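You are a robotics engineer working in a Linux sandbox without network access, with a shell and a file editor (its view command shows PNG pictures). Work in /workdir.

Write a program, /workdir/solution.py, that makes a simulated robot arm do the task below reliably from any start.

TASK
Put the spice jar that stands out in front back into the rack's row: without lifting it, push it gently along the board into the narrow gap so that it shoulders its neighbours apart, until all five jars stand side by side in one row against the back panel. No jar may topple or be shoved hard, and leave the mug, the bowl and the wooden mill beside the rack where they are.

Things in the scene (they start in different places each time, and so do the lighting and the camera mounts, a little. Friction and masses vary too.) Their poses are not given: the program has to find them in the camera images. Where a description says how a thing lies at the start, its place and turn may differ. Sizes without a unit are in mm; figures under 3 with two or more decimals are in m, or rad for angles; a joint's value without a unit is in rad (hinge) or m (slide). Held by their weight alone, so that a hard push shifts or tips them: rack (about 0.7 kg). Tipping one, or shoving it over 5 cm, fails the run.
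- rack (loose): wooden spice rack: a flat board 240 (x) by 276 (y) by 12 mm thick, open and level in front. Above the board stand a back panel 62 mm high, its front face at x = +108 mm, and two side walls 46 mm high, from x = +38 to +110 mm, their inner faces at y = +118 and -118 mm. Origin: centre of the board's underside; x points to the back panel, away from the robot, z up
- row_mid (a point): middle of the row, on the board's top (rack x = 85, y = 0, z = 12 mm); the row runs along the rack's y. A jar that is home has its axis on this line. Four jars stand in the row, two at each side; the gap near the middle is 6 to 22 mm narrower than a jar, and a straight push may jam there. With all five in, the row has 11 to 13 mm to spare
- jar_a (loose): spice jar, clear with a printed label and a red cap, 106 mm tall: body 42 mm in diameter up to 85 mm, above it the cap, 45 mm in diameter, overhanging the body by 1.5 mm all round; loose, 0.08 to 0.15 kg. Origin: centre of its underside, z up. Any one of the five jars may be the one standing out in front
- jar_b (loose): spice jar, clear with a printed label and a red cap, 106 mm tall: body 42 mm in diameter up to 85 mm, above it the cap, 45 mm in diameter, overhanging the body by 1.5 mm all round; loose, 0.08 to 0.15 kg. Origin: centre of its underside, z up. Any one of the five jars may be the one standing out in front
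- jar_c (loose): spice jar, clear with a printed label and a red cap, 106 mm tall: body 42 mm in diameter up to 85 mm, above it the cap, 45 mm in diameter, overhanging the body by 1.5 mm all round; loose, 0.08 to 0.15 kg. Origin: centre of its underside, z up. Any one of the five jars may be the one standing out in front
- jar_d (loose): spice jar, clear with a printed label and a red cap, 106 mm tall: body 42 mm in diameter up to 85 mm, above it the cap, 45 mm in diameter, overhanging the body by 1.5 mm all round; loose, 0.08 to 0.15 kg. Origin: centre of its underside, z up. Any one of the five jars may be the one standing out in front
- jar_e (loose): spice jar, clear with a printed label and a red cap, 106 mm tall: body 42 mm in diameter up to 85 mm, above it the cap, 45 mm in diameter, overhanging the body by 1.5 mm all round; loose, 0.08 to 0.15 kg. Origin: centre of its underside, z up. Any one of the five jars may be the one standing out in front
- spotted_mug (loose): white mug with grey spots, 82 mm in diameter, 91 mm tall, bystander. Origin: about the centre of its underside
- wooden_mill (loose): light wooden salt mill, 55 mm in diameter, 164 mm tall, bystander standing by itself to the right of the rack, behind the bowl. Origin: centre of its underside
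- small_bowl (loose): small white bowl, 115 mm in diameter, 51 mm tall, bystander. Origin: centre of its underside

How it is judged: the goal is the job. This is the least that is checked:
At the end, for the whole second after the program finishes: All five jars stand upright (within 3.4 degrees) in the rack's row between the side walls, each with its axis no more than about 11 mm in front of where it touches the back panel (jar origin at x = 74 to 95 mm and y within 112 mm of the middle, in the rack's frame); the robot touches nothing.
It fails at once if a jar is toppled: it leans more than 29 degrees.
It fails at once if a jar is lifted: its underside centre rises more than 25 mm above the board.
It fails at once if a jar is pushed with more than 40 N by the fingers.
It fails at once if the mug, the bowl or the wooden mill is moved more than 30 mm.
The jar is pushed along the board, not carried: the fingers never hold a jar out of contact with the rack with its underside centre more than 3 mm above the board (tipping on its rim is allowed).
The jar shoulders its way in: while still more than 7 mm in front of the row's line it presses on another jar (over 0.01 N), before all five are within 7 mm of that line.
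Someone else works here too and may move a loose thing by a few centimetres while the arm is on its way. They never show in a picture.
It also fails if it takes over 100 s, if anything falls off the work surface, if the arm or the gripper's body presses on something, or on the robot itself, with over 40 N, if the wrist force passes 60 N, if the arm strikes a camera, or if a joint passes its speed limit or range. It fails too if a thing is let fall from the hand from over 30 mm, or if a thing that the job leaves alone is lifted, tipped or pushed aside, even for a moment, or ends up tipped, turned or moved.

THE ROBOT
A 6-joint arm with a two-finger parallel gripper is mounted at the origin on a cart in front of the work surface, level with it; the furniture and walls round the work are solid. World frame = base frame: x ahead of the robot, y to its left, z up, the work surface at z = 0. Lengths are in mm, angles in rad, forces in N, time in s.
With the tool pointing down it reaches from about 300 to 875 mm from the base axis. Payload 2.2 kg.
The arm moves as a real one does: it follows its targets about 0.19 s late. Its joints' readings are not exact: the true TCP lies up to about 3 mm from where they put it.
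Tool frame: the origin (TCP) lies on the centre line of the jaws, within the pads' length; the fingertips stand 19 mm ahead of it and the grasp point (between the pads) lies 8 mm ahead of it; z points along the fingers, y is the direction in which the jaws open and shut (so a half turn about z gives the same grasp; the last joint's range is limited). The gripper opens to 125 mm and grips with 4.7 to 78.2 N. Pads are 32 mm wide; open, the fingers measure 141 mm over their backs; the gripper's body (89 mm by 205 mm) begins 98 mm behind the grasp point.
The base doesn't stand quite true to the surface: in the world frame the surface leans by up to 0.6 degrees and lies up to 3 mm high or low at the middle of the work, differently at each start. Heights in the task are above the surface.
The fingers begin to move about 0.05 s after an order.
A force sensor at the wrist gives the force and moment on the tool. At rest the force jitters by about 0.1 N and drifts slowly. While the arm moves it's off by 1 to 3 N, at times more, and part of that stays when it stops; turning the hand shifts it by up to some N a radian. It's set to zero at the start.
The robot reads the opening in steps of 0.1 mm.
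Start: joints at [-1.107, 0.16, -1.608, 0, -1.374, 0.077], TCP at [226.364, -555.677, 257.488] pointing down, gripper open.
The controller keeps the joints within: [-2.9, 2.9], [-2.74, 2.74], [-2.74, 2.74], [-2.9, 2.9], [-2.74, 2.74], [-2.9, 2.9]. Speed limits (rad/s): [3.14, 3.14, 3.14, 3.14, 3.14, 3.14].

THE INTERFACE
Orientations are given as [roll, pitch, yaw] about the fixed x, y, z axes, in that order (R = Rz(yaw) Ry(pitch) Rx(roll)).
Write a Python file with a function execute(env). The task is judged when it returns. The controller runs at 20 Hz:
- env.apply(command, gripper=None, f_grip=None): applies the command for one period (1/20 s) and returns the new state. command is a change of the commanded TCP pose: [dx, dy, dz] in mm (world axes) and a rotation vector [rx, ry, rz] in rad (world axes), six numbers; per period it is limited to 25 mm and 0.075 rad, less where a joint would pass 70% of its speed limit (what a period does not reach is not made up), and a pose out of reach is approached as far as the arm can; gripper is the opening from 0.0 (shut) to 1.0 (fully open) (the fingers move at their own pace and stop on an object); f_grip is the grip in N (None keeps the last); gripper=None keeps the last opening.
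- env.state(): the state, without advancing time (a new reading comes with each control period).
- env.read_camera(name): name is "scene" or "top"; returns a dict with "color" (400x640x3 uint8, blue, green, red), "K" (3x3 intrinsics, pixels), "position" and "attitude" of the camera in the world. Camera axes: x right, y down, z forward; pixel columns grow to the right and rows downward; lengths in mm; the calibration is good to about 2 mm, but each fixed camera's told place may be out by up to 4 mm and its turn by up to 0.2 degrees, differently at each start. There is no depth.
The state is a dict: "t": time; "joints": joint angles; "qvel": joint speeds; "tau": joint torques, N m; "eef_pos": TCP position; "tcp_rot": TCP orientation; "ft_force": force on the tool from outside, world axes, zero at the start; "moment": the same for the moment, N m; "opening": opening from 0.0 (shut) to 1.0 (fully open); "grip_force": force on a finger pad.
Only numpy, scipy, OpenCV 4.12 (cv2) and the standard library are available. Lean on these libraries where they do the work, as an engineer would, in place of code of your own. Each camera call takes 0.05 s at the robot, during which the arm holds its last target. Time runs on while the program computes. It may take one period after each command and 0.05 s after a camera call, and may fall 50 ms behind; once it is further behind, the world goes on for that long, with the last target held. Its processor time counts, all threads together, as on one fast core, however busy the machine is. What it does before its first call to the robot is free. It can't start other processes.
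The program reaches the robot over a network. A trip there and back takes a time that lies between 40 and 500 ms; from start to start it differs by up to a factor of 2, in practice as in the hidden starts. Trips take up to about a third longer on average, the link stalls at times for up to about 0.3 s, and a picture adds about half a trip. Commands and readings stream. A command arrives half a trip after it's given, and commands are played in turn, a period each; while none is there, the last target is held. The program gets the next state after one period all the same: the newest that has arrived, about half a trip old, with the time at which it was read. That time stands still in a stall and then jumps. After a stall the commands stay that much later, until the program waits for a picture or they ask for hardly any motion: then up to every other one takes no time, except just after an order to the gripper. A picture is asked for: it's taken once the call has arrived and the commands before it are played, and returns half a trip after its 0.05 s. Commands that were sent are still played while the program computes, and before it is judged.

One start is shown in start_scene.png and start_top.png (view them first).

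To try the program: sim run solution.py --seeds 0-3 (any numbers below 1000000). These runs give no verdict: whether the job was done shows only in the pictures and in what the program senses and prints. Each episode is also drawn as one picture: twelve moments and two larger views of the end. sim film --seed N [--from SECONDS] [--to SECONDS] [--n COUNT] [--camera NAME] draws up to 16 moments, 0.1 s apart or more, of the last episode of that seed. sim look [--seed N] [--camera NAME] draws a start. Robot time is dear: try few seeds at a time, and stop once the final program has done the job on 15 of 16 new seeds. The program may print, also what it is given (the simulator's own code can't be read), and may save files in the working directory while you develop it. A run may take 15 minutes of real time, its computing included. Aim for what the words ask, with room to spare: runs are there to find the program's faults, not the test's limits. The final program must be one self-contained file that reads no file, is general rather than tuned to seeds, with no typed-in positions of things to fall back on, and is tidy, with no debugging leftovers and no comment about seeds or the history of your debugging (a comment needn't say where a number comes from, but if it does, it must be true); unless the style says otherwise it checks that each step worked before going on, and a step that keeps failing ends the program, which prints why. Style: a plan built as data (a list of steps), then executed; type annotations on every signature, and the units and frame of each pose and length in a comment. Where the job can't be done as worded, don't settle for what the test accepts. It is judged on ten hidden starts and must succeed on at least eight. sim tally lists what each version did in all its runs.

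View /workdir/start_scene.png

View /workdir/start_top.png

```bash
cd /workdir; ls -la; sim --help; sim run --help; sim look --help; sim film --help; python3 -V; nproc
```

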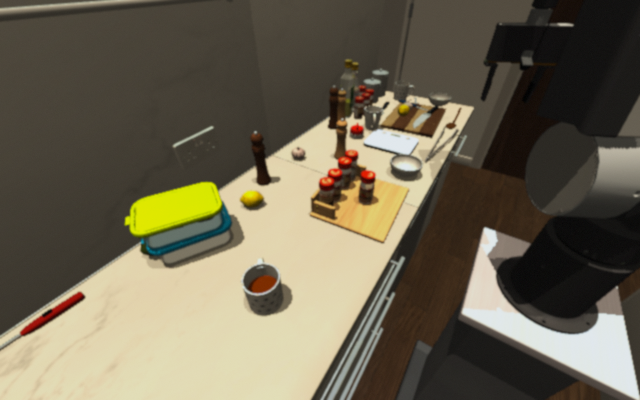

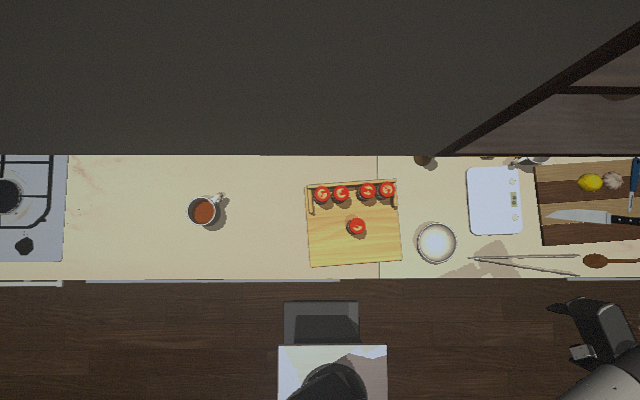

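```text
total 724
drwxr-xr-x  3 agent agent   4096 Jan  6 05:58 .
drwxr-xr-x 23 root  root    4096 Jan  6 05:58 ..
drwxr-xr-x  2 agent agent   4096 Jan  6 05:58 pics
-rw-r--r--  1 agent agent 314161 Jan  1  1970 start_scene.png
-rw-r--r--  1 agent agent 412304 Jan  1  1970 start_top.png
usage: sim [-h] {run,look,film,tally} ...

positional arguments:
  {run,look,film,tally}

options:
  -h, --help            show this help message and exit
usage: sim run [-h] [--seeds SEEDS] [--film] program

positional arguments:
  program

options:
  -h, --help     show this help message and exit
  --seeds SEEDS
  --film
usage: sim look [-h] [--seed SEED] [--camera CAMERA]

options:
  -h, --help       show this help message and exit
  --seed SEED
  --camera CAMERA
usage: sim film [-h] [--seed SEED] [--from START] [--to STOP] [--n N]
                [--camera CAMERA]

options:
  -h, --help       show this help message and exit
  --seed SEED
  --from START
  --to STOP
  --n N
  --camera CAMERA
Python 3.13.15
4
```

```bash
cd /workdir; mkdir -p d; cat > grab.py <<'E'
import numpy as np, pickle, time, os
def execute(env):
    s=env.state(); print(s)
    out={}
    for n in ("top","scene","top","scene"):
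        c=env.read_camera(n); out.setdefault(n,[]).append(c)
        print(n,{k:v for k,v in c.items() if k!='color'}, env.state()['t'])
    k=len(os.listdir('/workdir/d'))
    pickle.dump(out,open(f'/workdir/d/g_{time.time_ns()}.pkl','wb'))
E
sim run grab.py --seeds 0-3; ls d pics
```

```text
seed 0: ran (4.78 s)
  peaks (forces smoothed over 0.04 s; joint_speed as a share of its limit): {'wrist_N': 0.12, 'joint_speed': 0.0}
  printed:
    {'t': 0.0, 'joints': array([-1.10722762,  0.1601255 , -1.61811693,  0.00246469, -1.37348576,
            0.0766817 ]), 'qvel': array([ 0.0007026 ,  0.00018221, -0.00143132,  0.00013506, -0.00131224,
           -0.00021853]), 'tau': array([-1.30364303e-01, -4.38428015e+01,  3.02550082e+01, -1.84753690e+00,
           -1.12837619e-01,  3.47910098e-03]), 'eef_pos': array([ 225.0025786 , -550.83321459,  251.8421    ]), 'tcp_rot': array([-3.13996429,  0.0102911 , -1.18439635]), 'ft_force': array([0., 0., 0.]), 'moment': array([-6.94845687e-05, -9.77670080e-04,  5.91402799e-04]), 'grip_force': 0.0, 'opening': 0.9999840051183622}
    top {'K': array([[456.44133157,   0.        , 314.20590979],
           [  0.        , 456.44133157, 192.56311986],
           [  0.        ,   0.        ,   1.        ]]), 'position': array([ 477.10393671,  104.56924876, 1351.28239527]), 'attitude': array([-3.0349169 , -0.03168759, -1.56668504])} 0.5833
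    scene {'K': array([[272.86189092,   0.        , 317.09203512],
           [  0.        , 272.86189092, 200.05199637],
           [  0.        ,   0.        ,   1.        ]]), 'position': array([251.48697536, 582.76154345, 574.79727924]), 'attitude': array([-2.26246299,  0.022499  , -2.61206967])} 1.525
    top {'K': array([[456.44133157,   0.        , 314.20590979],
           [  0.        , 456.44133157, 192.56311986],
           [  0.        ,   0.        ,   1.        ]]), 'position': array([ 477.10393671,  104.56924876, 1351.28239527]), 'attitude': array([-3.0349169 , -0.03168759, -1.56668504])} 2.325
    scene {'K': array([[272.86189092,   0.        , 317.09203512],
           [  0.        , 272.86189092, 200.05199637],
           [  0.        ,   0.        ,   1.        ]]), 'position': array([251.48697536, 582.76154345, 574.79727924]), 'attitude': array([-2.26246299,  0.022499  , -2.61206967])} 3.2333
seed 1: ran (3.79 s)
  peaks (forces smoothed over 0.04 s; joint_speed as a share of its limit): {'wrist_N': 0.15, 'joint_speed': 0.0}
  printed:
    {'t': 0.0, 'joints': array([-1.10732242,  0.16012224, -1.60788904,  0.00240969, -1.37406054,
            0.07670164]), 'qvel': array([ 0.00025271, -0.00017854, -0.00096625,  0.00042112,  0.00126915,
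            0.00074311]), 'tau': array([ 2.84753593e-01, -4.38864716e+01,  3.40222669e+01, -1.80537357e+00,
            2.68344167e-02,  8.32026430e-03]), 'eef_pos': array([ 227.04948742, -555.09959079,  257.28198741]), 'tcp_rot': array([-3.13927338e+00,  6.59381497e-04, -1.18449488e+00]), 'ft_force': array([0., 0., 0.]), 'moment': array([0.01133175, 0.00755407, 0.00426993]), 'grip_force': 0.0, 'opening': 0.9999840051183622}
    top {'K': array([[456.44133157,   0.        , 314.20590979],
           [  0.        , 456.44133157, 192.56311986],
           [  0.        ,   0.        ,   1.        ]]), 'position': array([ 490.26321923,  101.38096816, 1346.21369338]), 'attitude': array([-3.06682758, -0.04221598, -1.58976076])} 0.4333
    scene {'K': array([[272.86189092,   0.        , 317.09203512],
           [  0.        , 272.86189092, 200.05199637],
           [  0.        ,   0.        ,   1.        ]]), 'position': array([271.45372327, 604.0677985 , 576.02680304]), 'attitude': array([-2.26716051, -0.00362734, -2.55425899])} 1.0417
    top {'K': array([[456.44133157,   0.        , 314.20590979],
           [  0.        , 456.44133157, 192.56311986],
           [  0.        ,   0.        ,   1.        ]]), 'position': array([ 490.26321923,  101.38096816, 1346.21369338]), 'attitude': array([-3.06682758, -0.04221598, -1.58976076])} 1.6333
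    scene {'K': array([[272.86189092,   0.        , 317.09203512],
           [  0.        , 272.86189092, 200.05199637],
           [  0.        ,   0.        ,   1.        ]]), 'position': array([271.45372327, 604.0677985 , 576.02680304]), 'attitude': array([-2.26716051, -0.00362734, -2.55425899])} 2.2417
seed 2: ran (4.6 s)
  peaks (forces smoothed over 0.04 s; joint_speed as a share of its limit): {'wrist_N': 0.84, 'joint_speed': 0.0}
  printed:
    {'t': 0.0, 'joints': array([-1.10714719,  0.16624848, -1.61776491,  0.00240147, -1.37379387,
            0.07670881]), 'qvel': array([-0.00088482,  0.00625831, -0.01023338,  0.00224882, -0.00152832,
           -0.00041225]), 'tau': array([-2.27693718e-01, -3.95108455e+01,  3.00070002e+01, -1.85222210e+00,
           -9.62609889e-02, -7.32240881e-03]), 'eef_pos': array([ 224.80687922, -550.38691809,  248.40172446]), 'tcp_rot': array([-3.1404949 ,  0.01634736, -1.18433616]), 'ft_force': array([0., 0., 0.]), 'moment': array([-0.00017396,  0.00164626,  0.00124143]), 'grip_force': 0.0, 'opening': 0.9999840051183622}
    top {'K': array([[456.44133157,   0.        , 314.20590979],
           [  0.        , 456.44133157, 192.56311986],
           [  0.        ,   0.        ,   1.        ]]), 'position': array([ 461.22486831,   84.55862488, 1371.42296132]), 'attitude': array([-3.03636914, -0.02225266, -1.59989547])} 0.5417
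    scene {'K': array([[272.86189092,   0.        , 317.09203512],
           [  0.        , 272.86189092, 200.05199637],
           [  0.        ,   0.        ,   1.        ]]), 'position': array([246.34165441, 580.01182934, 582.12265169]), 'attitude': array([-2.2707566 ,  0.00302037, -2.57028837])} 1.325
    top {'K': array([[456.44133157,   0.        , 314.20590979],
           [  0.        , 456.44133157, 192.56311986],
           [  0.        ,   0.        ,   1.        ]]), 'position': array([ 461.22486831,   84.55862488, 1371.42296132]), 'attitude': array([-3.03636914, -0.02225266, -1.59989547])} 2.125
    scene {'K': array([[272.86189092,   0.        , 317.09203512],
           [  0.        , 272.86189092, 200.05199637],
           [  0.        ,   0.        ,   1.        ]]), 'position': array([246.34165441, 580.01182934, 582.12265169]), 'attitude': array([-2.2707566 ,  0.00302037, -2.57028837])} 3.0583
seed 3: ran (4.68 s)
  peaks (forces smoothed over 0.04 s; joint_speed as a share of its limit): {'wrist_N': 0.15, 'joint_speed': 0.0}
  printed:
    {'t': 0.0, 'joints': array([-1.10715053,  0.16013196, -1.61810698,  0.00253032, -1.37380297,
            0.07669956]), 'qvel': array([-7.68453855e-05,  7.60743806e-04, -5.88404588e-04,  1.08295338e-04,
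           -1.32921039e-03, -4.41163918e-04]), 'tau': array([-3.73343025e-01, -4.41938793e+01,  3.01805645e+01, -1.88533907e+00,
           -1.12910841e-01, -2.41438230e-03]), 'eef_pos': array([ 225.01508884, -550.7019215 ,  251.84084384]), 'tcp_rot': array([-3.13992447,  0.01060888, -1.18434944]), 'ft_force': array([0., 0., 0.]), 'moment': array([-0.00892086,  0.00139725,  0.0068006 ]), 'grip_force': 0.0, 'opening': 0.9999840051183622}
    top {'K': array([[456.44133157,   0.        , 314.20590979],
           [  0.        , 456.44133157, 192.56311986],
           [  0.        ,   0.        ,   1.        ]]), 'position': array([ 465.56584098,   89.59383291, 1363.74698516]), 'attitude': array([-3.04130459, -0.02717666, -1.58358906])} 0.6083
    scene {'K': array([[272.86189092,   0.        , 317.09203512],
           [  0.        , 272.86189092, 200.05199637],
           [  0.        ,   0.        ,   1.        ]]), 'position': array([250.4994722 , 593.59286854, 579.46181633]), 'attitude': array([-2.26321071, -0.00783816, -2.55266912])} 1.4333
    top {'K': array([[456.44133157,   0.        , 314.20590979],
           [  0.        , 456.44133157, 192.56311986],
           [  0.        ,   0.        ,   1.        ]]), 'position': array([ 465.56584098,   89.59383291, 1363.74698516]), 'attitude': array([-3.04130459, -0.02717666, -1.58358906])} 2.1917
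    scene {'K': array([[272.86189092,   0.        , 317.09203512],
           [  0.        , 272.86189092, 200.05199637],
           [  0.        ,   0.        ,   1.        ]]), 'position': array([250.4994722 , 593.59286854, 579.46181633]), 'attitude': array([-2.26321071, -0.00783816, -2.55266912])} 3.1333
4 run
d:
g_1799215178306221450.pkl
g_1799215179419417648.pkl
g_1799215179747184973.pkl
g_1799215179847104282.pkl

pics:
```

```bash
cd /workdir; cat > viz.py <<'E'
import pickle,glob,cv2,numpy as np
from scipy.spatial.transform import Rotation as R
def proj(c,P):
    Q=(np.array(P,float)-c['position'])@R.from_euler('xyz',c['attitude']).as_matrix()
    q=Q@c['K'].T; return q[...,:2]/q[...,2:]
fs=sorted(glob.glob('d/g_*.pkl'))
rows=[]
for f in fs:
    d=pickle.load(open(f,'rb')); r=[]
    for n in('top','scene'):
        c=d[n][0]; u,v=proj(c,[540,0,50]).astype(int)
        r.append(cv2.resize(c['color'][v-70:v+70,u-90:u+90],None,fx=4,fy=4,interpolation=cv2.INTER_CUBIC))
    rows.append(np.hstack(r))
cv2.imwrite('v0.png',np.vstack(rows[:2]));cv2.imwrite('v1.png',np.vstack(rows[2:4]))
E
python3 viz.py; sim look --seed 5; ls pics; sim tally
```

View /workdir/v0.png

View /workdir/v1.png

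```text
picture: /workdir/pics/look_1.png
look_1.png
version 1, grab.py: 4 runs, on seeds 0-3; peak wrist force 1 N, highest fall 0 mm, largest shift of a thing to be left alone 0 mm
The program as it stands hasn't run.
```

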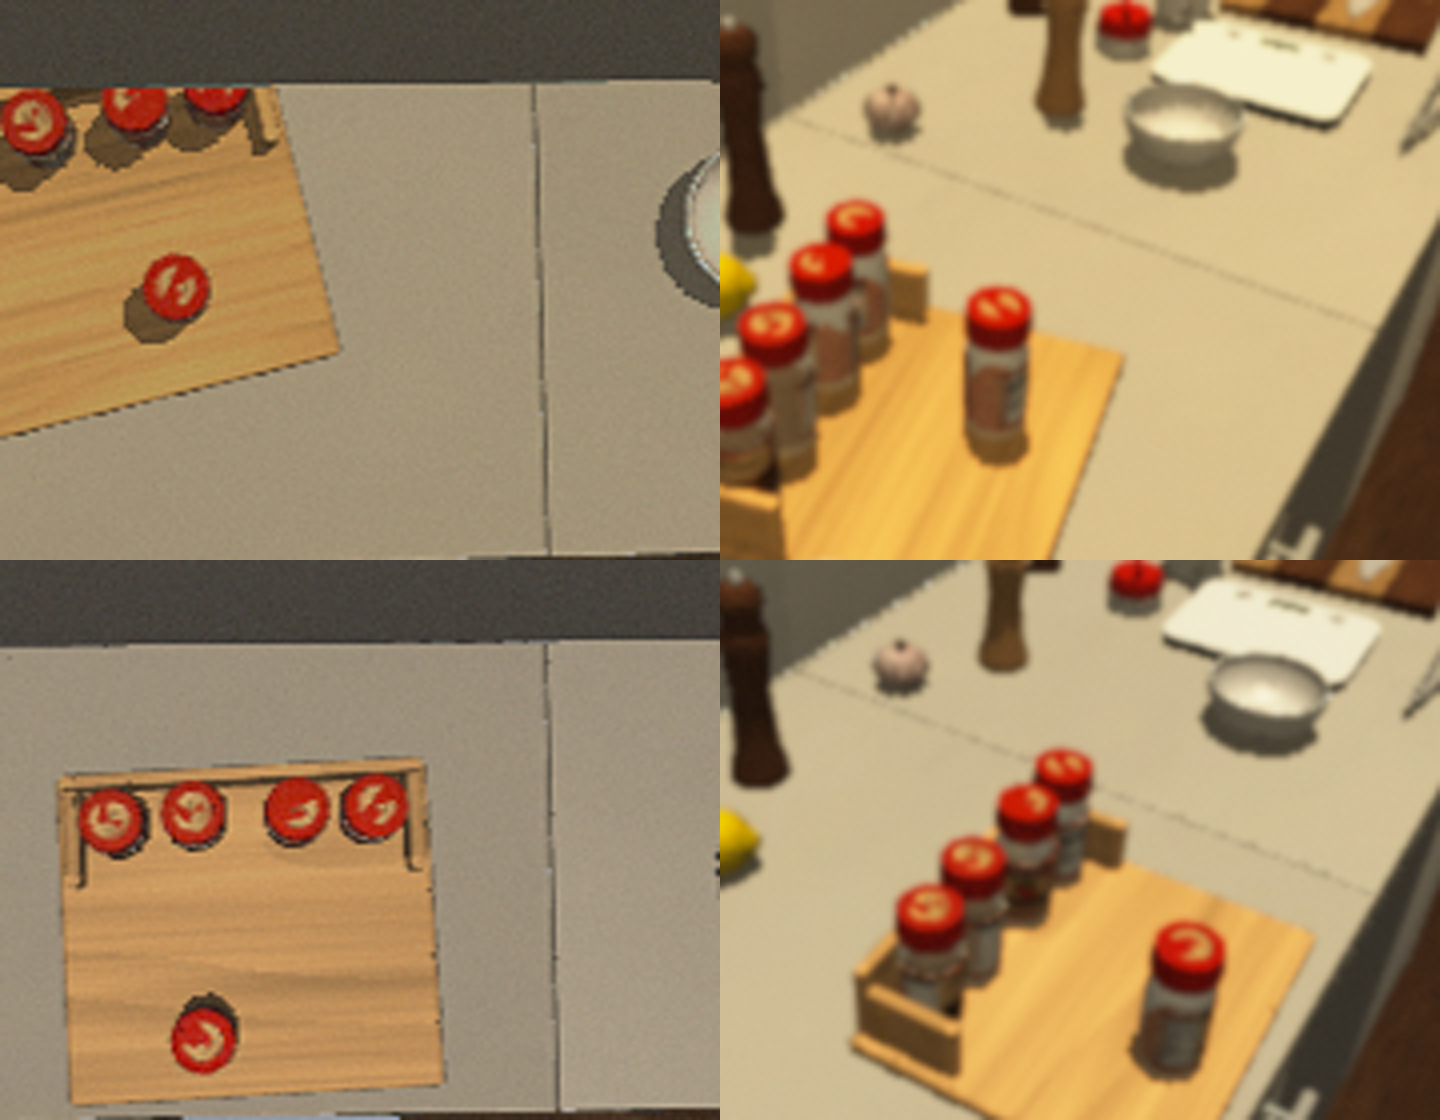

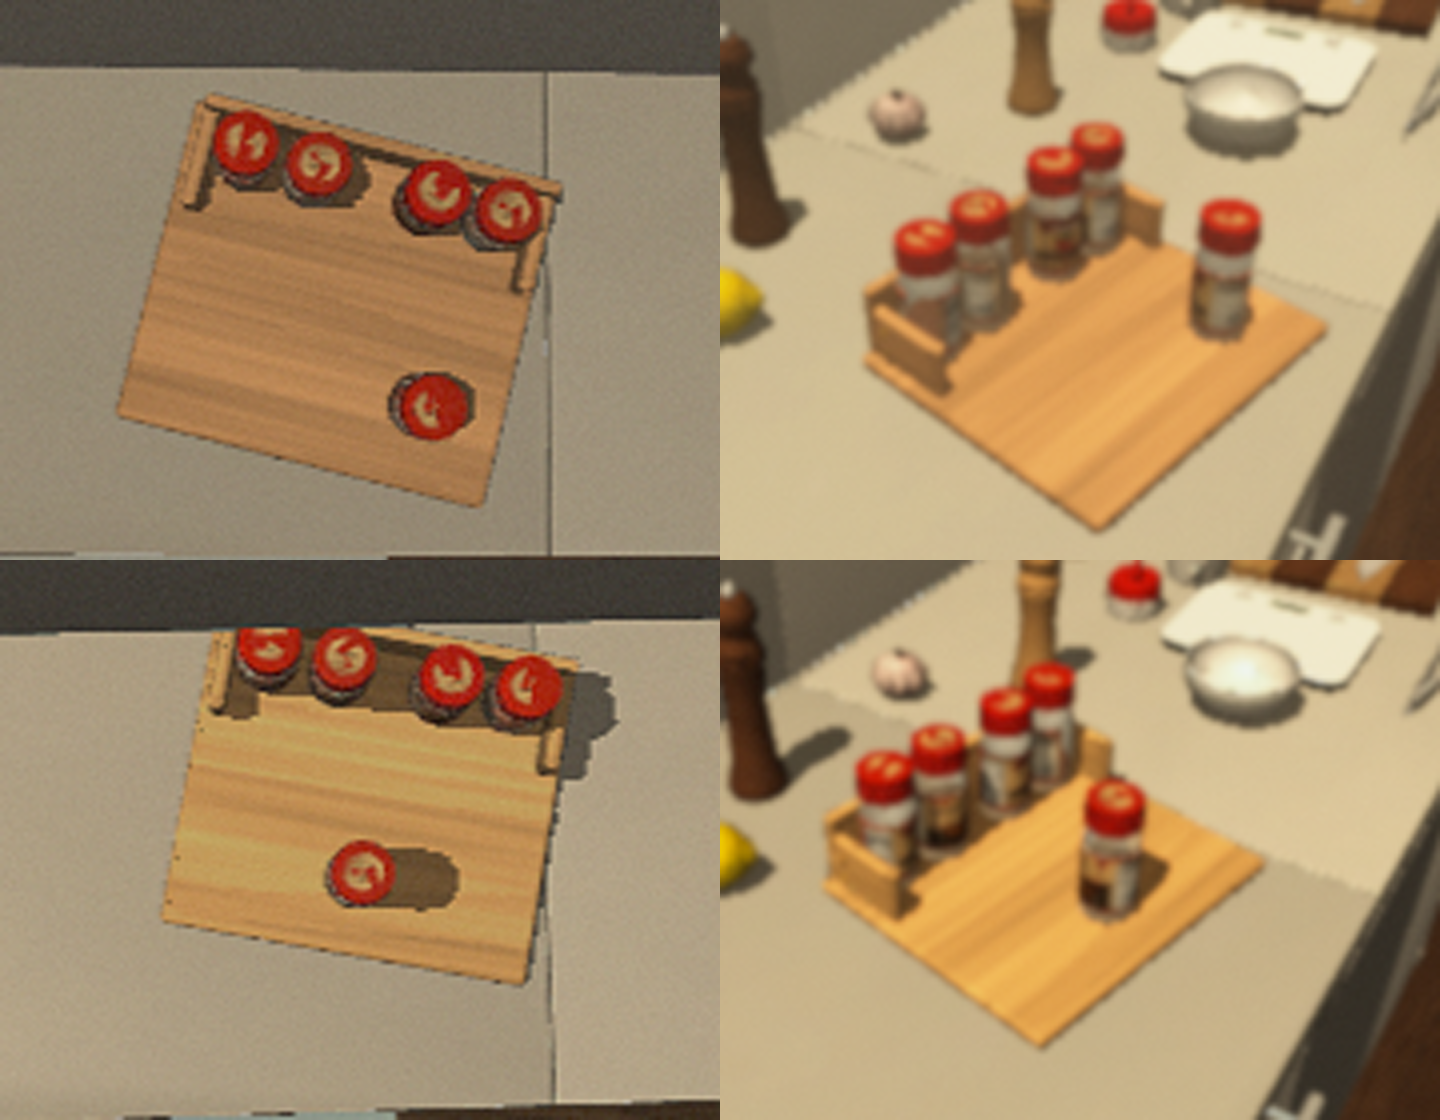

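View /workdir/pics/look_1.png

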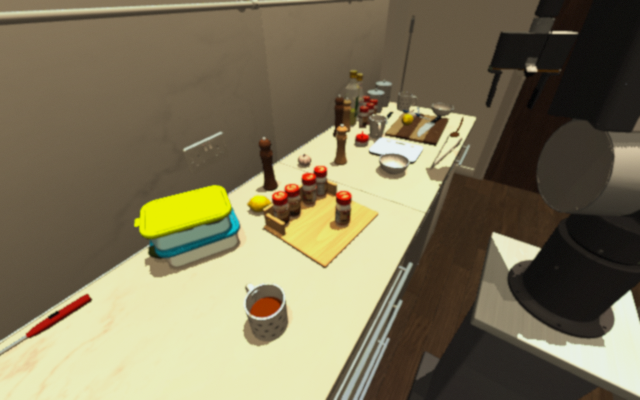

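```bash
cd /workdir; cat > a1.py <<'E'
import pickle,glob,cv2,numpy as np
from scipy.spatial.transform import Rotation as R
from viz import proj
fs=sorted(glob.glob('d/g_*.pkl'))
rows=[]
for f in fs:
    d=pickle.load(open(f,'rb')); r=[]
    for n in('top','scene'):
        c=d[n][0]; u,v=proj(c,[560,30,50]).astype(int)
        im=c['color'][v-60:v+60,u-90:u+90].astype(float)
        B,G,Rr=im.transpose(2,0,1)
        red=(Rr-G)/(Rr+10); wood=(Rr-B)/(Rr+10)
        for m in (red,wood):
            r.append(cv2.resize(cv2.applyColorMap(np.clip(m*255,0,255).astype(np.uint8),cv2.COLORMAP_TURBO),None,fx=2.5,fy=2.5,interpolation=cv2.INTER_NEAREST))
    rows.append(np.hstack(r))
    c=d['top'][0]; g=c['color'][:,300:340].mean((1,2)); 
    g=c['color'][:,150:170].mean((1,2)); v=np.argmax(np.diff(g[:200]))+.5
    ray=R.from_euler('xyz',c['attitude']).as_matrix()@np.linalg.solve(c['K'],[160,v,1])
    print(c['position'],[(z,round((c['position']+ray*(z-c['position'][2])/ray[2])[0])) for z in (0,400,500,600,700)])
cv2.imwrite('v0.png',np.vstack(rows))
E
python3 a1.py
```

View /workdir/v0.png

```text
[ 490.26321923  101.38096816 1346.21369338] [(0, 692), (400, 632), (500, 617), (600, 602), (700, 587)]
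[ 465.56584098   89.59383291 1363.74698516] [(0, 694), (400, 627), (500, 611), (600, 594), (700, 577)]
[ 477.10393671  104.56924876 1351.28239527] [(0, 705), (400, 638), (500, 621), (600, 604), (700, 587)]
[ 461.22486831   84.55862488 1371.42296132] [(0, 709), (400, 637), (500, 619), (600, 601), (700, 582)]
```

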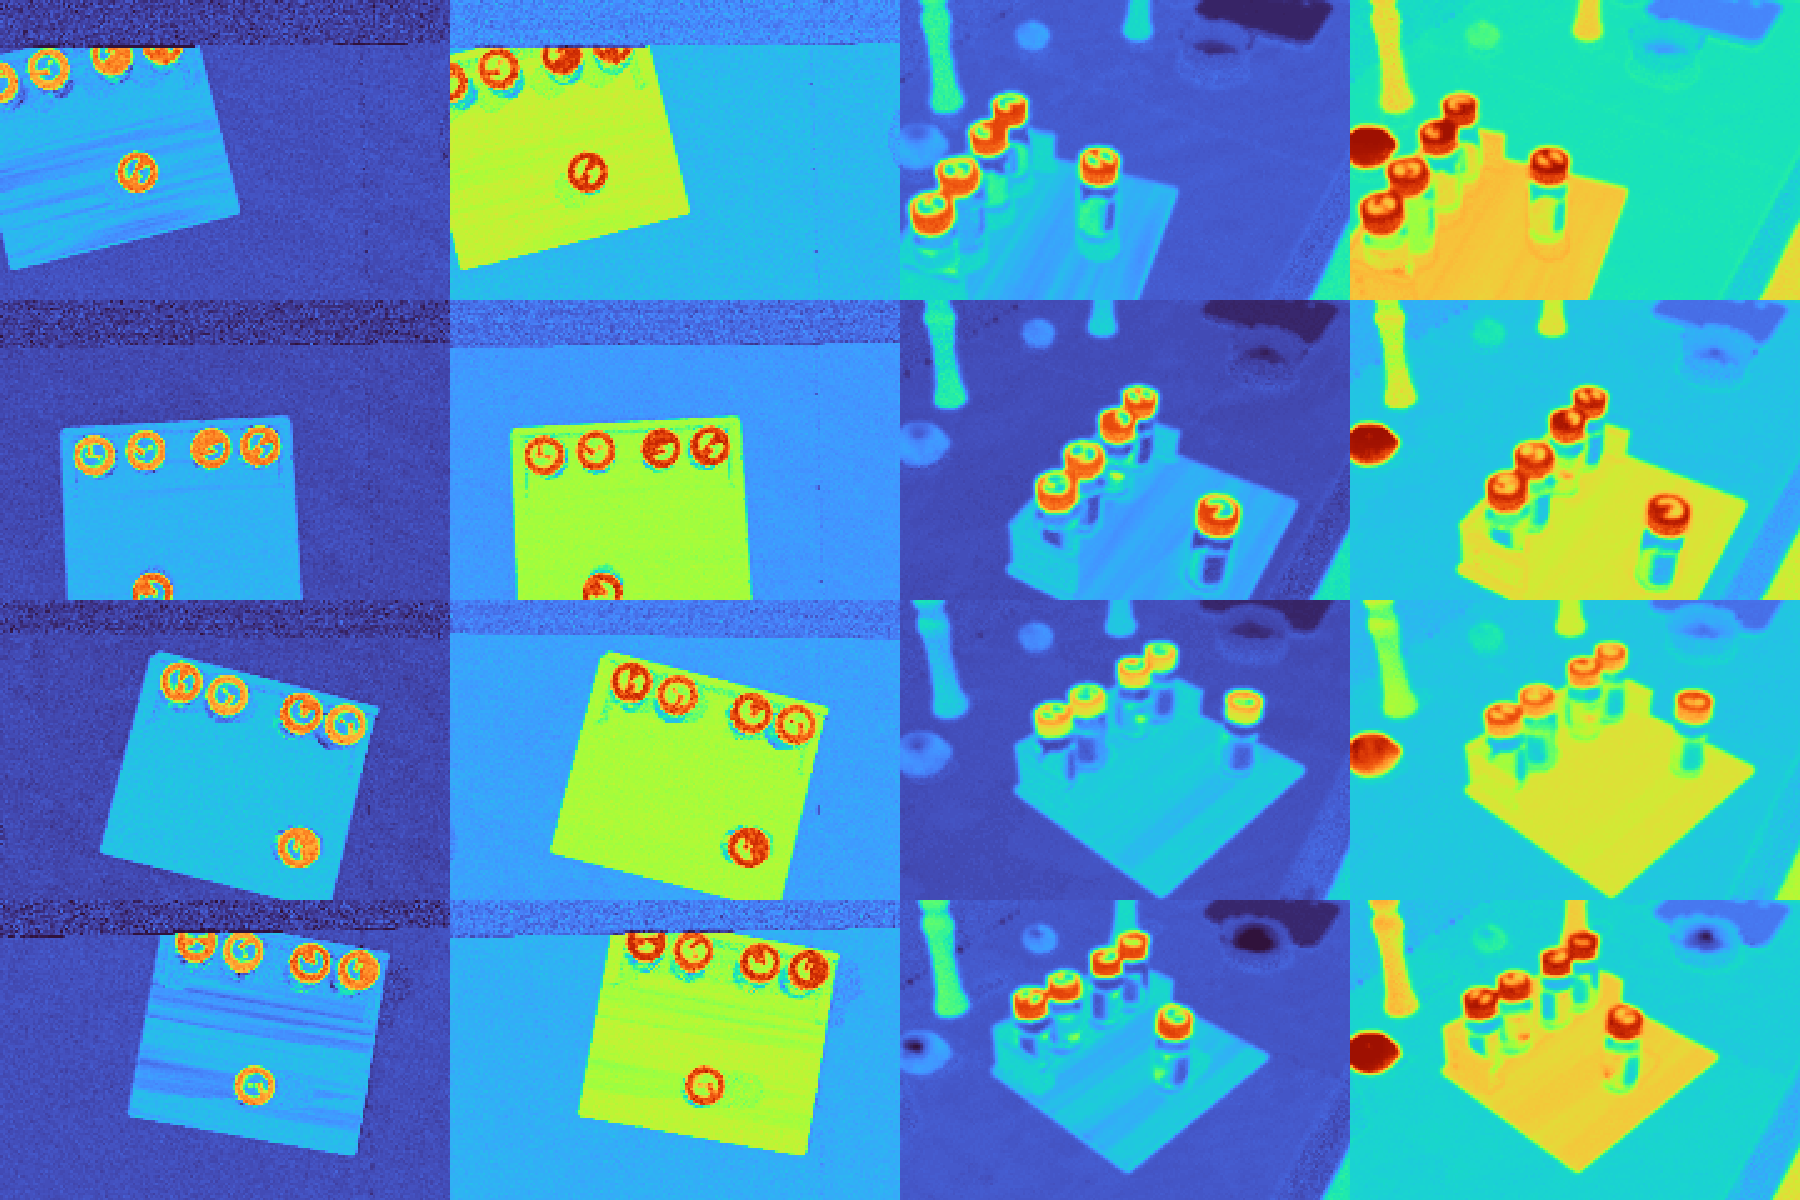

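```bash
cd /workdir; cat > probe.py <<'E'
import numpy as np, pickle, time
from scipy.spatial.transform import Rotation as R
def execute(env):
    s=env.state(); st={'p':s['eef_pos'].copy(),'r':R.from_euler('xyz',s['tcp_rot'])}
    log=[];pics=[]
    def go(p,yaw,tilt,T,g=None,roll=0):
        r=R.from_euler('xyz',[np.pi+roll,-tilt,yaw]); p0=st['p'].copy(); r0=st['r']; w=(r*r0.inv()).as_rotvec(); n=int(T*20)
        for i in range(1,n+25):
            u=min(i/n,1);u=u*u*(3-2*u)
            q=p0+u*(np.array(p)-p0); rr=R.from_rotvec(u*w)*r0
            s=env.apply(np.r_[q-st['p'],(rr*st['r'].inv()).as_rotvec()],gripper=g)
            st['p']=q;st['r']=rr; log.append((q,rr.as_quat(),s))
        print(p,yaw,tilt,'err',(s['eef_pos']-q).round(2),(R.from_euler('xyz',s['tcp_rot'])*rr.inv()).as_rotvec().round(4),'q',s['joints'].round(2),'F',s['ft_force'].round(2),s['opening'])
    def pic():
        pics.append((env.state(),env.read_camera('scene'),env.read_camera('top')))
    go([480,0,250],0,0,3,g=.24)
    go([480,0,220],0,.4,1.5); pic()
    go([490,0,220],0,.4,2)
    go([490,10,220],0,.4,2)
    go([490,0,220],0,.4,2)
    go([480,0,220],.6,.4,2); pic()
    go([450,330,300],0,.4,3); pic()
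    go([450,330,300],1.2,.4,3); pic()
    pickle.dump((log,pics),open('/workdir/d/probe.pkl','wb'))
E
sim run probe.py --seeds 1
```

```text
seed 1: ran (34.4 s)
  peaks (forces smoothed over 0.04 s; joint_speed as a share of its limit): {'wrist_N': 1.82, 'joint_speed': 0.33}
  printed:
    [480, 0, 250] 0 0 err [-0.72 -0.75  0.23] [-0.0025 -0.0007  0.0003] q [ 0.1  -0.14 -1.92 -0.   -1.36  0.1 ] F [ 1.28  4.24 -0.25] 0.23989923224568135
    [480, 0, 220] 0 0.4 err [-0.65 -0.6   0.2 ] [-0.0024 -0.0006 -0.0005] q [ 0.14 -0.52 -2.33 -0.07 -0.93  0.17] F [-0.24  4.07  1.08] 0.23989923224568135
    [490, 0, 220] 0 0.4 err [-0.69 -0.58  0.21] [-0.0023 -0.0007 -0.0004] q [ 0.13 -0.48 -2.31 -0.07 -0.92  0.17] F [0.04 3.96 1.27] 0.23989923224568135
    [490, 10, 220] 0 0.4 err [-0.56 -0.55  0.26] [-0.0023 -0.001  -0.0004] q [ 0.16 -0.48 -2.31 -0.08 -0.92  0.2 ] F [0.23 4.36 1.3 ] 0.23989923224568135
    [490, 0, 220] 0 0.4 err [-0.83 -0.57  0.14] [-0.0024 -0.0002 -0.0004] q [ 0.13 -0.48 -2.31 -0.07 -0.92  0.17] F [-0.26  4.19  1.33] 0.23989923224568135
    [480, 0, 220] 0.6 0.4 err [-0.65 -0.55  0.23] [-0.0016 -0.002  -0.0003] q [-0.11 -0.41 -2.21  0.3  -1.04 -0.82] F [-0.89  4.87  1.02] 0.23989923224568135
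    [450, 330, 300] 0 0.4 err [-0.68 -0.62  0.21] [-0.0023 -0.0006 -0.0005] q [ 0.92 -0.23 -2.   -0.35 -1.14  1.03] F [0.09 4.04 1.04] 0.23989923224568135
    [450, 330, 300] 1.2 0.4 err [-0.7  -0.58  0.2 ] [-0.0003 -0.0025 -0.0004] q [ 0.55 -0.25 -1.95  0.26 -1.13 -0.72] F [-2.39  5.23  0.94] 0.23989923224568135
seed 1 drawn, picture: /workdir/pics/film_5_1.png
1 run
```

View /workdir/pics/film_5_1.png

```bash
cd /workdir; cat > a2.py <<'E'
import pickle,cv2,numpy as np
from scipy.spatial.transform import Rotation as R
from scipy.optimize import least_squares
def proj(c,P):
    Q=(np.array(P,float)-c['position'])@R.from_euler('xyz',c['attitude']).as_matrix()
    q=Q@c['K'].T; return q[...,:2]/q[...,2:]
log,pics=pickle.load(open('d/probe.pkl','rb'))
ims=[]
for s,c,t in pics[2:]:
    im=cv2.resize(c['color'],None,fx=6,fy=6,interpolation=cv2.INTER_CUBIC)
    im=(255*(im/255)**.6).astype(np.uint8)
    Rm=R.from_euler('xyz',s['tcp_rot']).as_matrix()
    for x in(-16,16):
      for y in(-23,-15,15,23):
        for z in (19,-10):
            cv2.circle(im,tuple(((proj(c,s['eef_pos']+Rm@[x,y,z])+.5)*6).astype(int)),3,(0,0,255),-1)
    u,v=(proj(c,s['eef_pos'])*6).astype(int)
    ims.append(im[v-600:v+200,u-400:u+400])
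a=np.hstack(ims); b=np.hstack([pics[0][1]['color'],pics[0][2]['color']]); b=cv2.resize(b,(1600,500))
cv2.imwrite('v0.png',np.vstack([a,b]))
q=np.array([l[2]['joints'] for l in log]);P=np.array([l[2]['eef_pos'] for l in log]);Rs=R.from_euler('xyz',[l[2]['tcp_rot'] for l in log])
def fk(x,q):
    r=R.from_rotvec(np.outer(q[:,0],[0,0,1]));p=np.array([0,0,x[0]])+r.apply([x[1],x[2],0])
    r=r*R.from_rotvec(np.outer(q[:,1],[0,1,0]));p=p+r.apply([x[3],0,x[4]])
    r=r*R.from_rotvec(np.outer(q[:,2],[0,-1,0]));p=p+r.apply([x[5],0,x[6]])
    r=r*R.from_rotvec(np.outer(q[:,3],[0,0,1]));p=p+r.apply([0,x[7],0])
    r=r*R.from_rotvec(np.outer(q[:,4],[0,-1,0]));p=p+r.apply([x[8],0,x[9]])
    return p
f=least_squares(lambda x:(fk(x,q)-P).ravel(),np.zeros(10));print(f.x.round(1),np.abs(f.fun).max())
for i in range(170,270,3): print(log[i][2]['t'].__round__(2),log[i][0].round(1),log[i][2]['eef_pos'].round(1),log[i][2]['ft_force'].round(2))
E
python3 a2.py
```

View /workdir/v0.png

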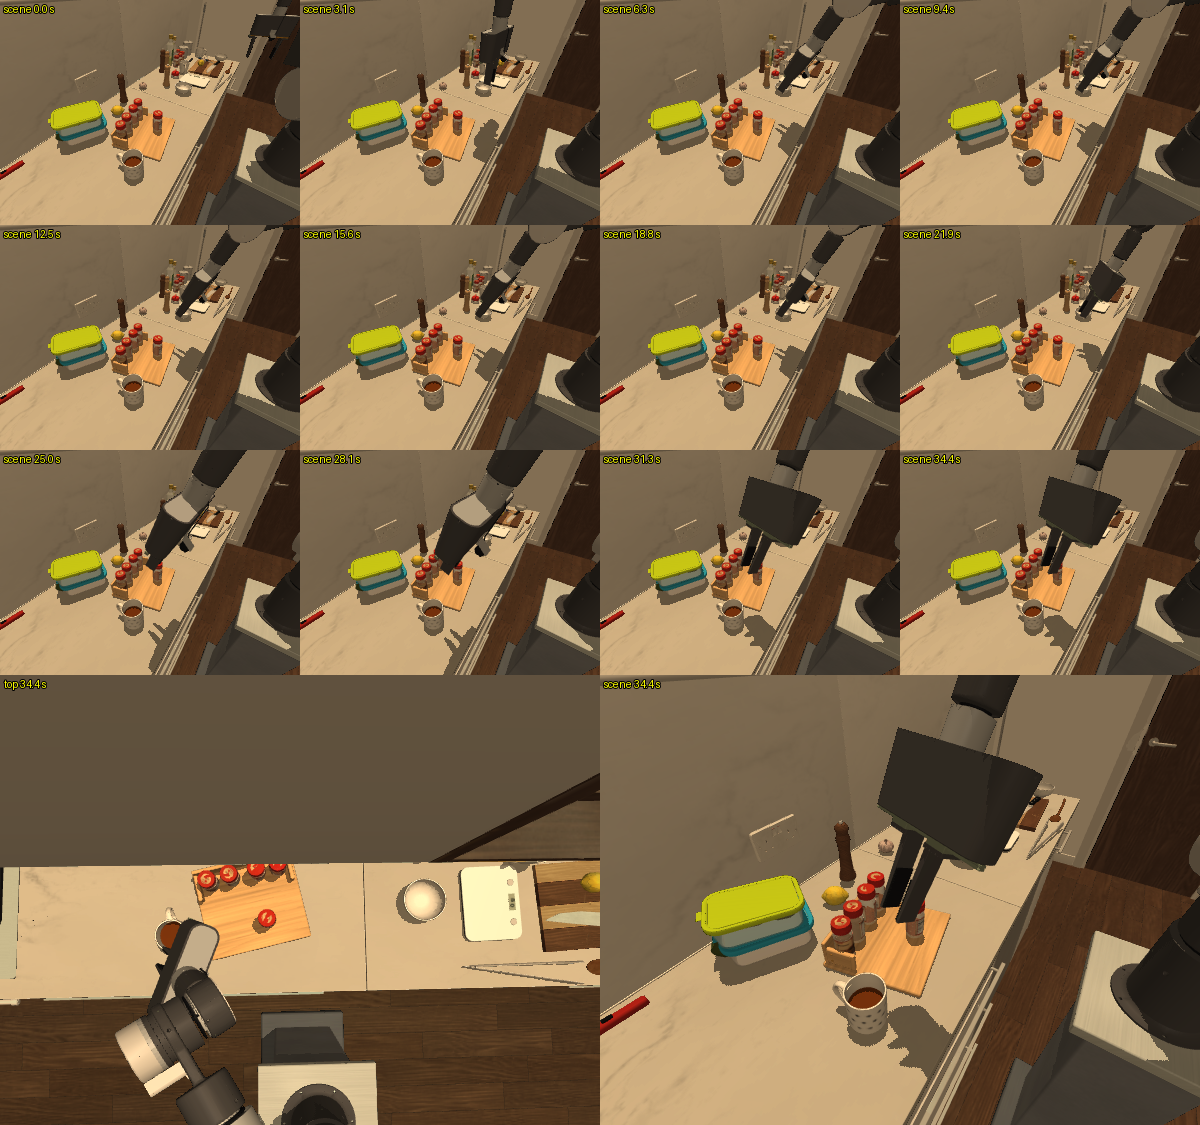

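```text
[339.6  -0.   15.9   0.  404.1  -0.  544.4 -61.8   0.  374.4] 1.2676082405960187e-11
9.55 [489.2   0.  220. ] [484.4  -0.5 220.2] [0.08 4.36 1.3 ]
9.72 [489.7   0.  220. ] [485.7  -0.7 220.2] [0.15 3.9  1.22]
9.87 [490.   0. 220.] [486.7  -0.7 220.2] [-0.09  3.92  1.28]
9.99 [490.   0. 220.] [487.5  -0.6 220.2] [-0.43  3.97  0.81]
10.17 [490.   0. 220.] [488.4  -0.6 220.2] [-0.11  4.05  1.54]
10.28 [490.   0. 220.] [488.8  -0.6 220.2] [0.26 3.74 1.07]
10.41 [490.   0. 220.] [489.1  -0.6 220.2] [-0.    3.99  1.27]
10.6 [490.   0. 220.] [489.3  -0.6 220.2] [0.15 3.93 1.23]
10.75 [490.   0. 220.] [489.3  -0.6 220.2] [0.11 4.13 1.26]
10.89 [490.   0. 220.] [489.3  -0.6 220.2] [-0.01  4.11  1.18]
11.07 [490.   0. 220.] [489.3  -0.6 220.2] [0.05 4.01 1.27]
11.19 [4.9e+02 1.0e-01 2.2e+02] [489.3  -0.6 220.2] [0.04 4.09 1.22]
11.38 [4.9e+02 4.0e-01 2.2e+02] [489.3  -0.6 220.2] [0.29 4.03 1.25]
11.51 [490.   1. 220.] [489.3  -0.6 220.2] [0.11 3.95 1.18]
11.67 [490.    1.9 220. ] [489.3  -0.6 220.2] [0.09 3.89 1.05]
11.81 [490.    2.8 220. ] [489.3  -0.6 220.2] [-0.02  4.    1.09]
11.94 [490.    3.9 220. ] [489.3  -0.6 220.2] [0.09 3.91 1.27]
12.08 [490.   5. 220.] [ 4.893e+02 -1.000e-01  2.202e+02] [0.29 3.87 0.81]
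12.22 [490.    6.1 220. ] [489.4   0.7 220.3] [0.31 4.04 1.45]
12.36 [490.    7.2 220. ] [489.5   1.8 220.5] [0.02 3.99 1.27]
12.57 [490.    8.1 220. ] [489.6   3.5 220.5] [-0.01  4.13  1.71]
12.72 [490.   9. 220.] [489.7   4.5 220.6] [-0.47  3.82  1.79]
12.82 [490.    9.6 220. ] [489.7   5.3 220.7] [-0.02  4.08  1.33]
12.91 [490.    9.9 220. ] [489.8   5.9 220.8] [0.23 4.04 1.1 ]
13.13 [490.  10. 220.] [489.9   7.5 221. ] [0.02 4.09 1.71]
13.32 [490.  10. 220.] [489.5   8.4 220.4] [0.14 4.34 1.23]
13.44 [490.  10. 220.] [489.5   8.9 220.3] [-0.2   3.79  1.23]
13.59 [490.  10. 220.] [489.5   9.2 220.3] [0.15 3.86 1.4 ]
13.78 [490.  10. 220.] [489.5   9.4 220.3] [0.14 4.19 1.14]
13.87 [490.  10. 220.] [489.4   9.4 220.3] [0.26 4.26 1.18]
14.06 [490.  10. 220.] [489.4   9.4 220.3] [0.19 4.16 1.03]
14.19 [490.  10. 220.] [489.4   9.4 220.3] [0.03 4.11 1.41]
14.34 [490.  10. 220.] [489.4   9.4 220.3] [0.02 4.23 1.24]
14.5 [490.    9.7 220. ] [489.4   9.5 220.3] [0.03 4.24 1.09]
```

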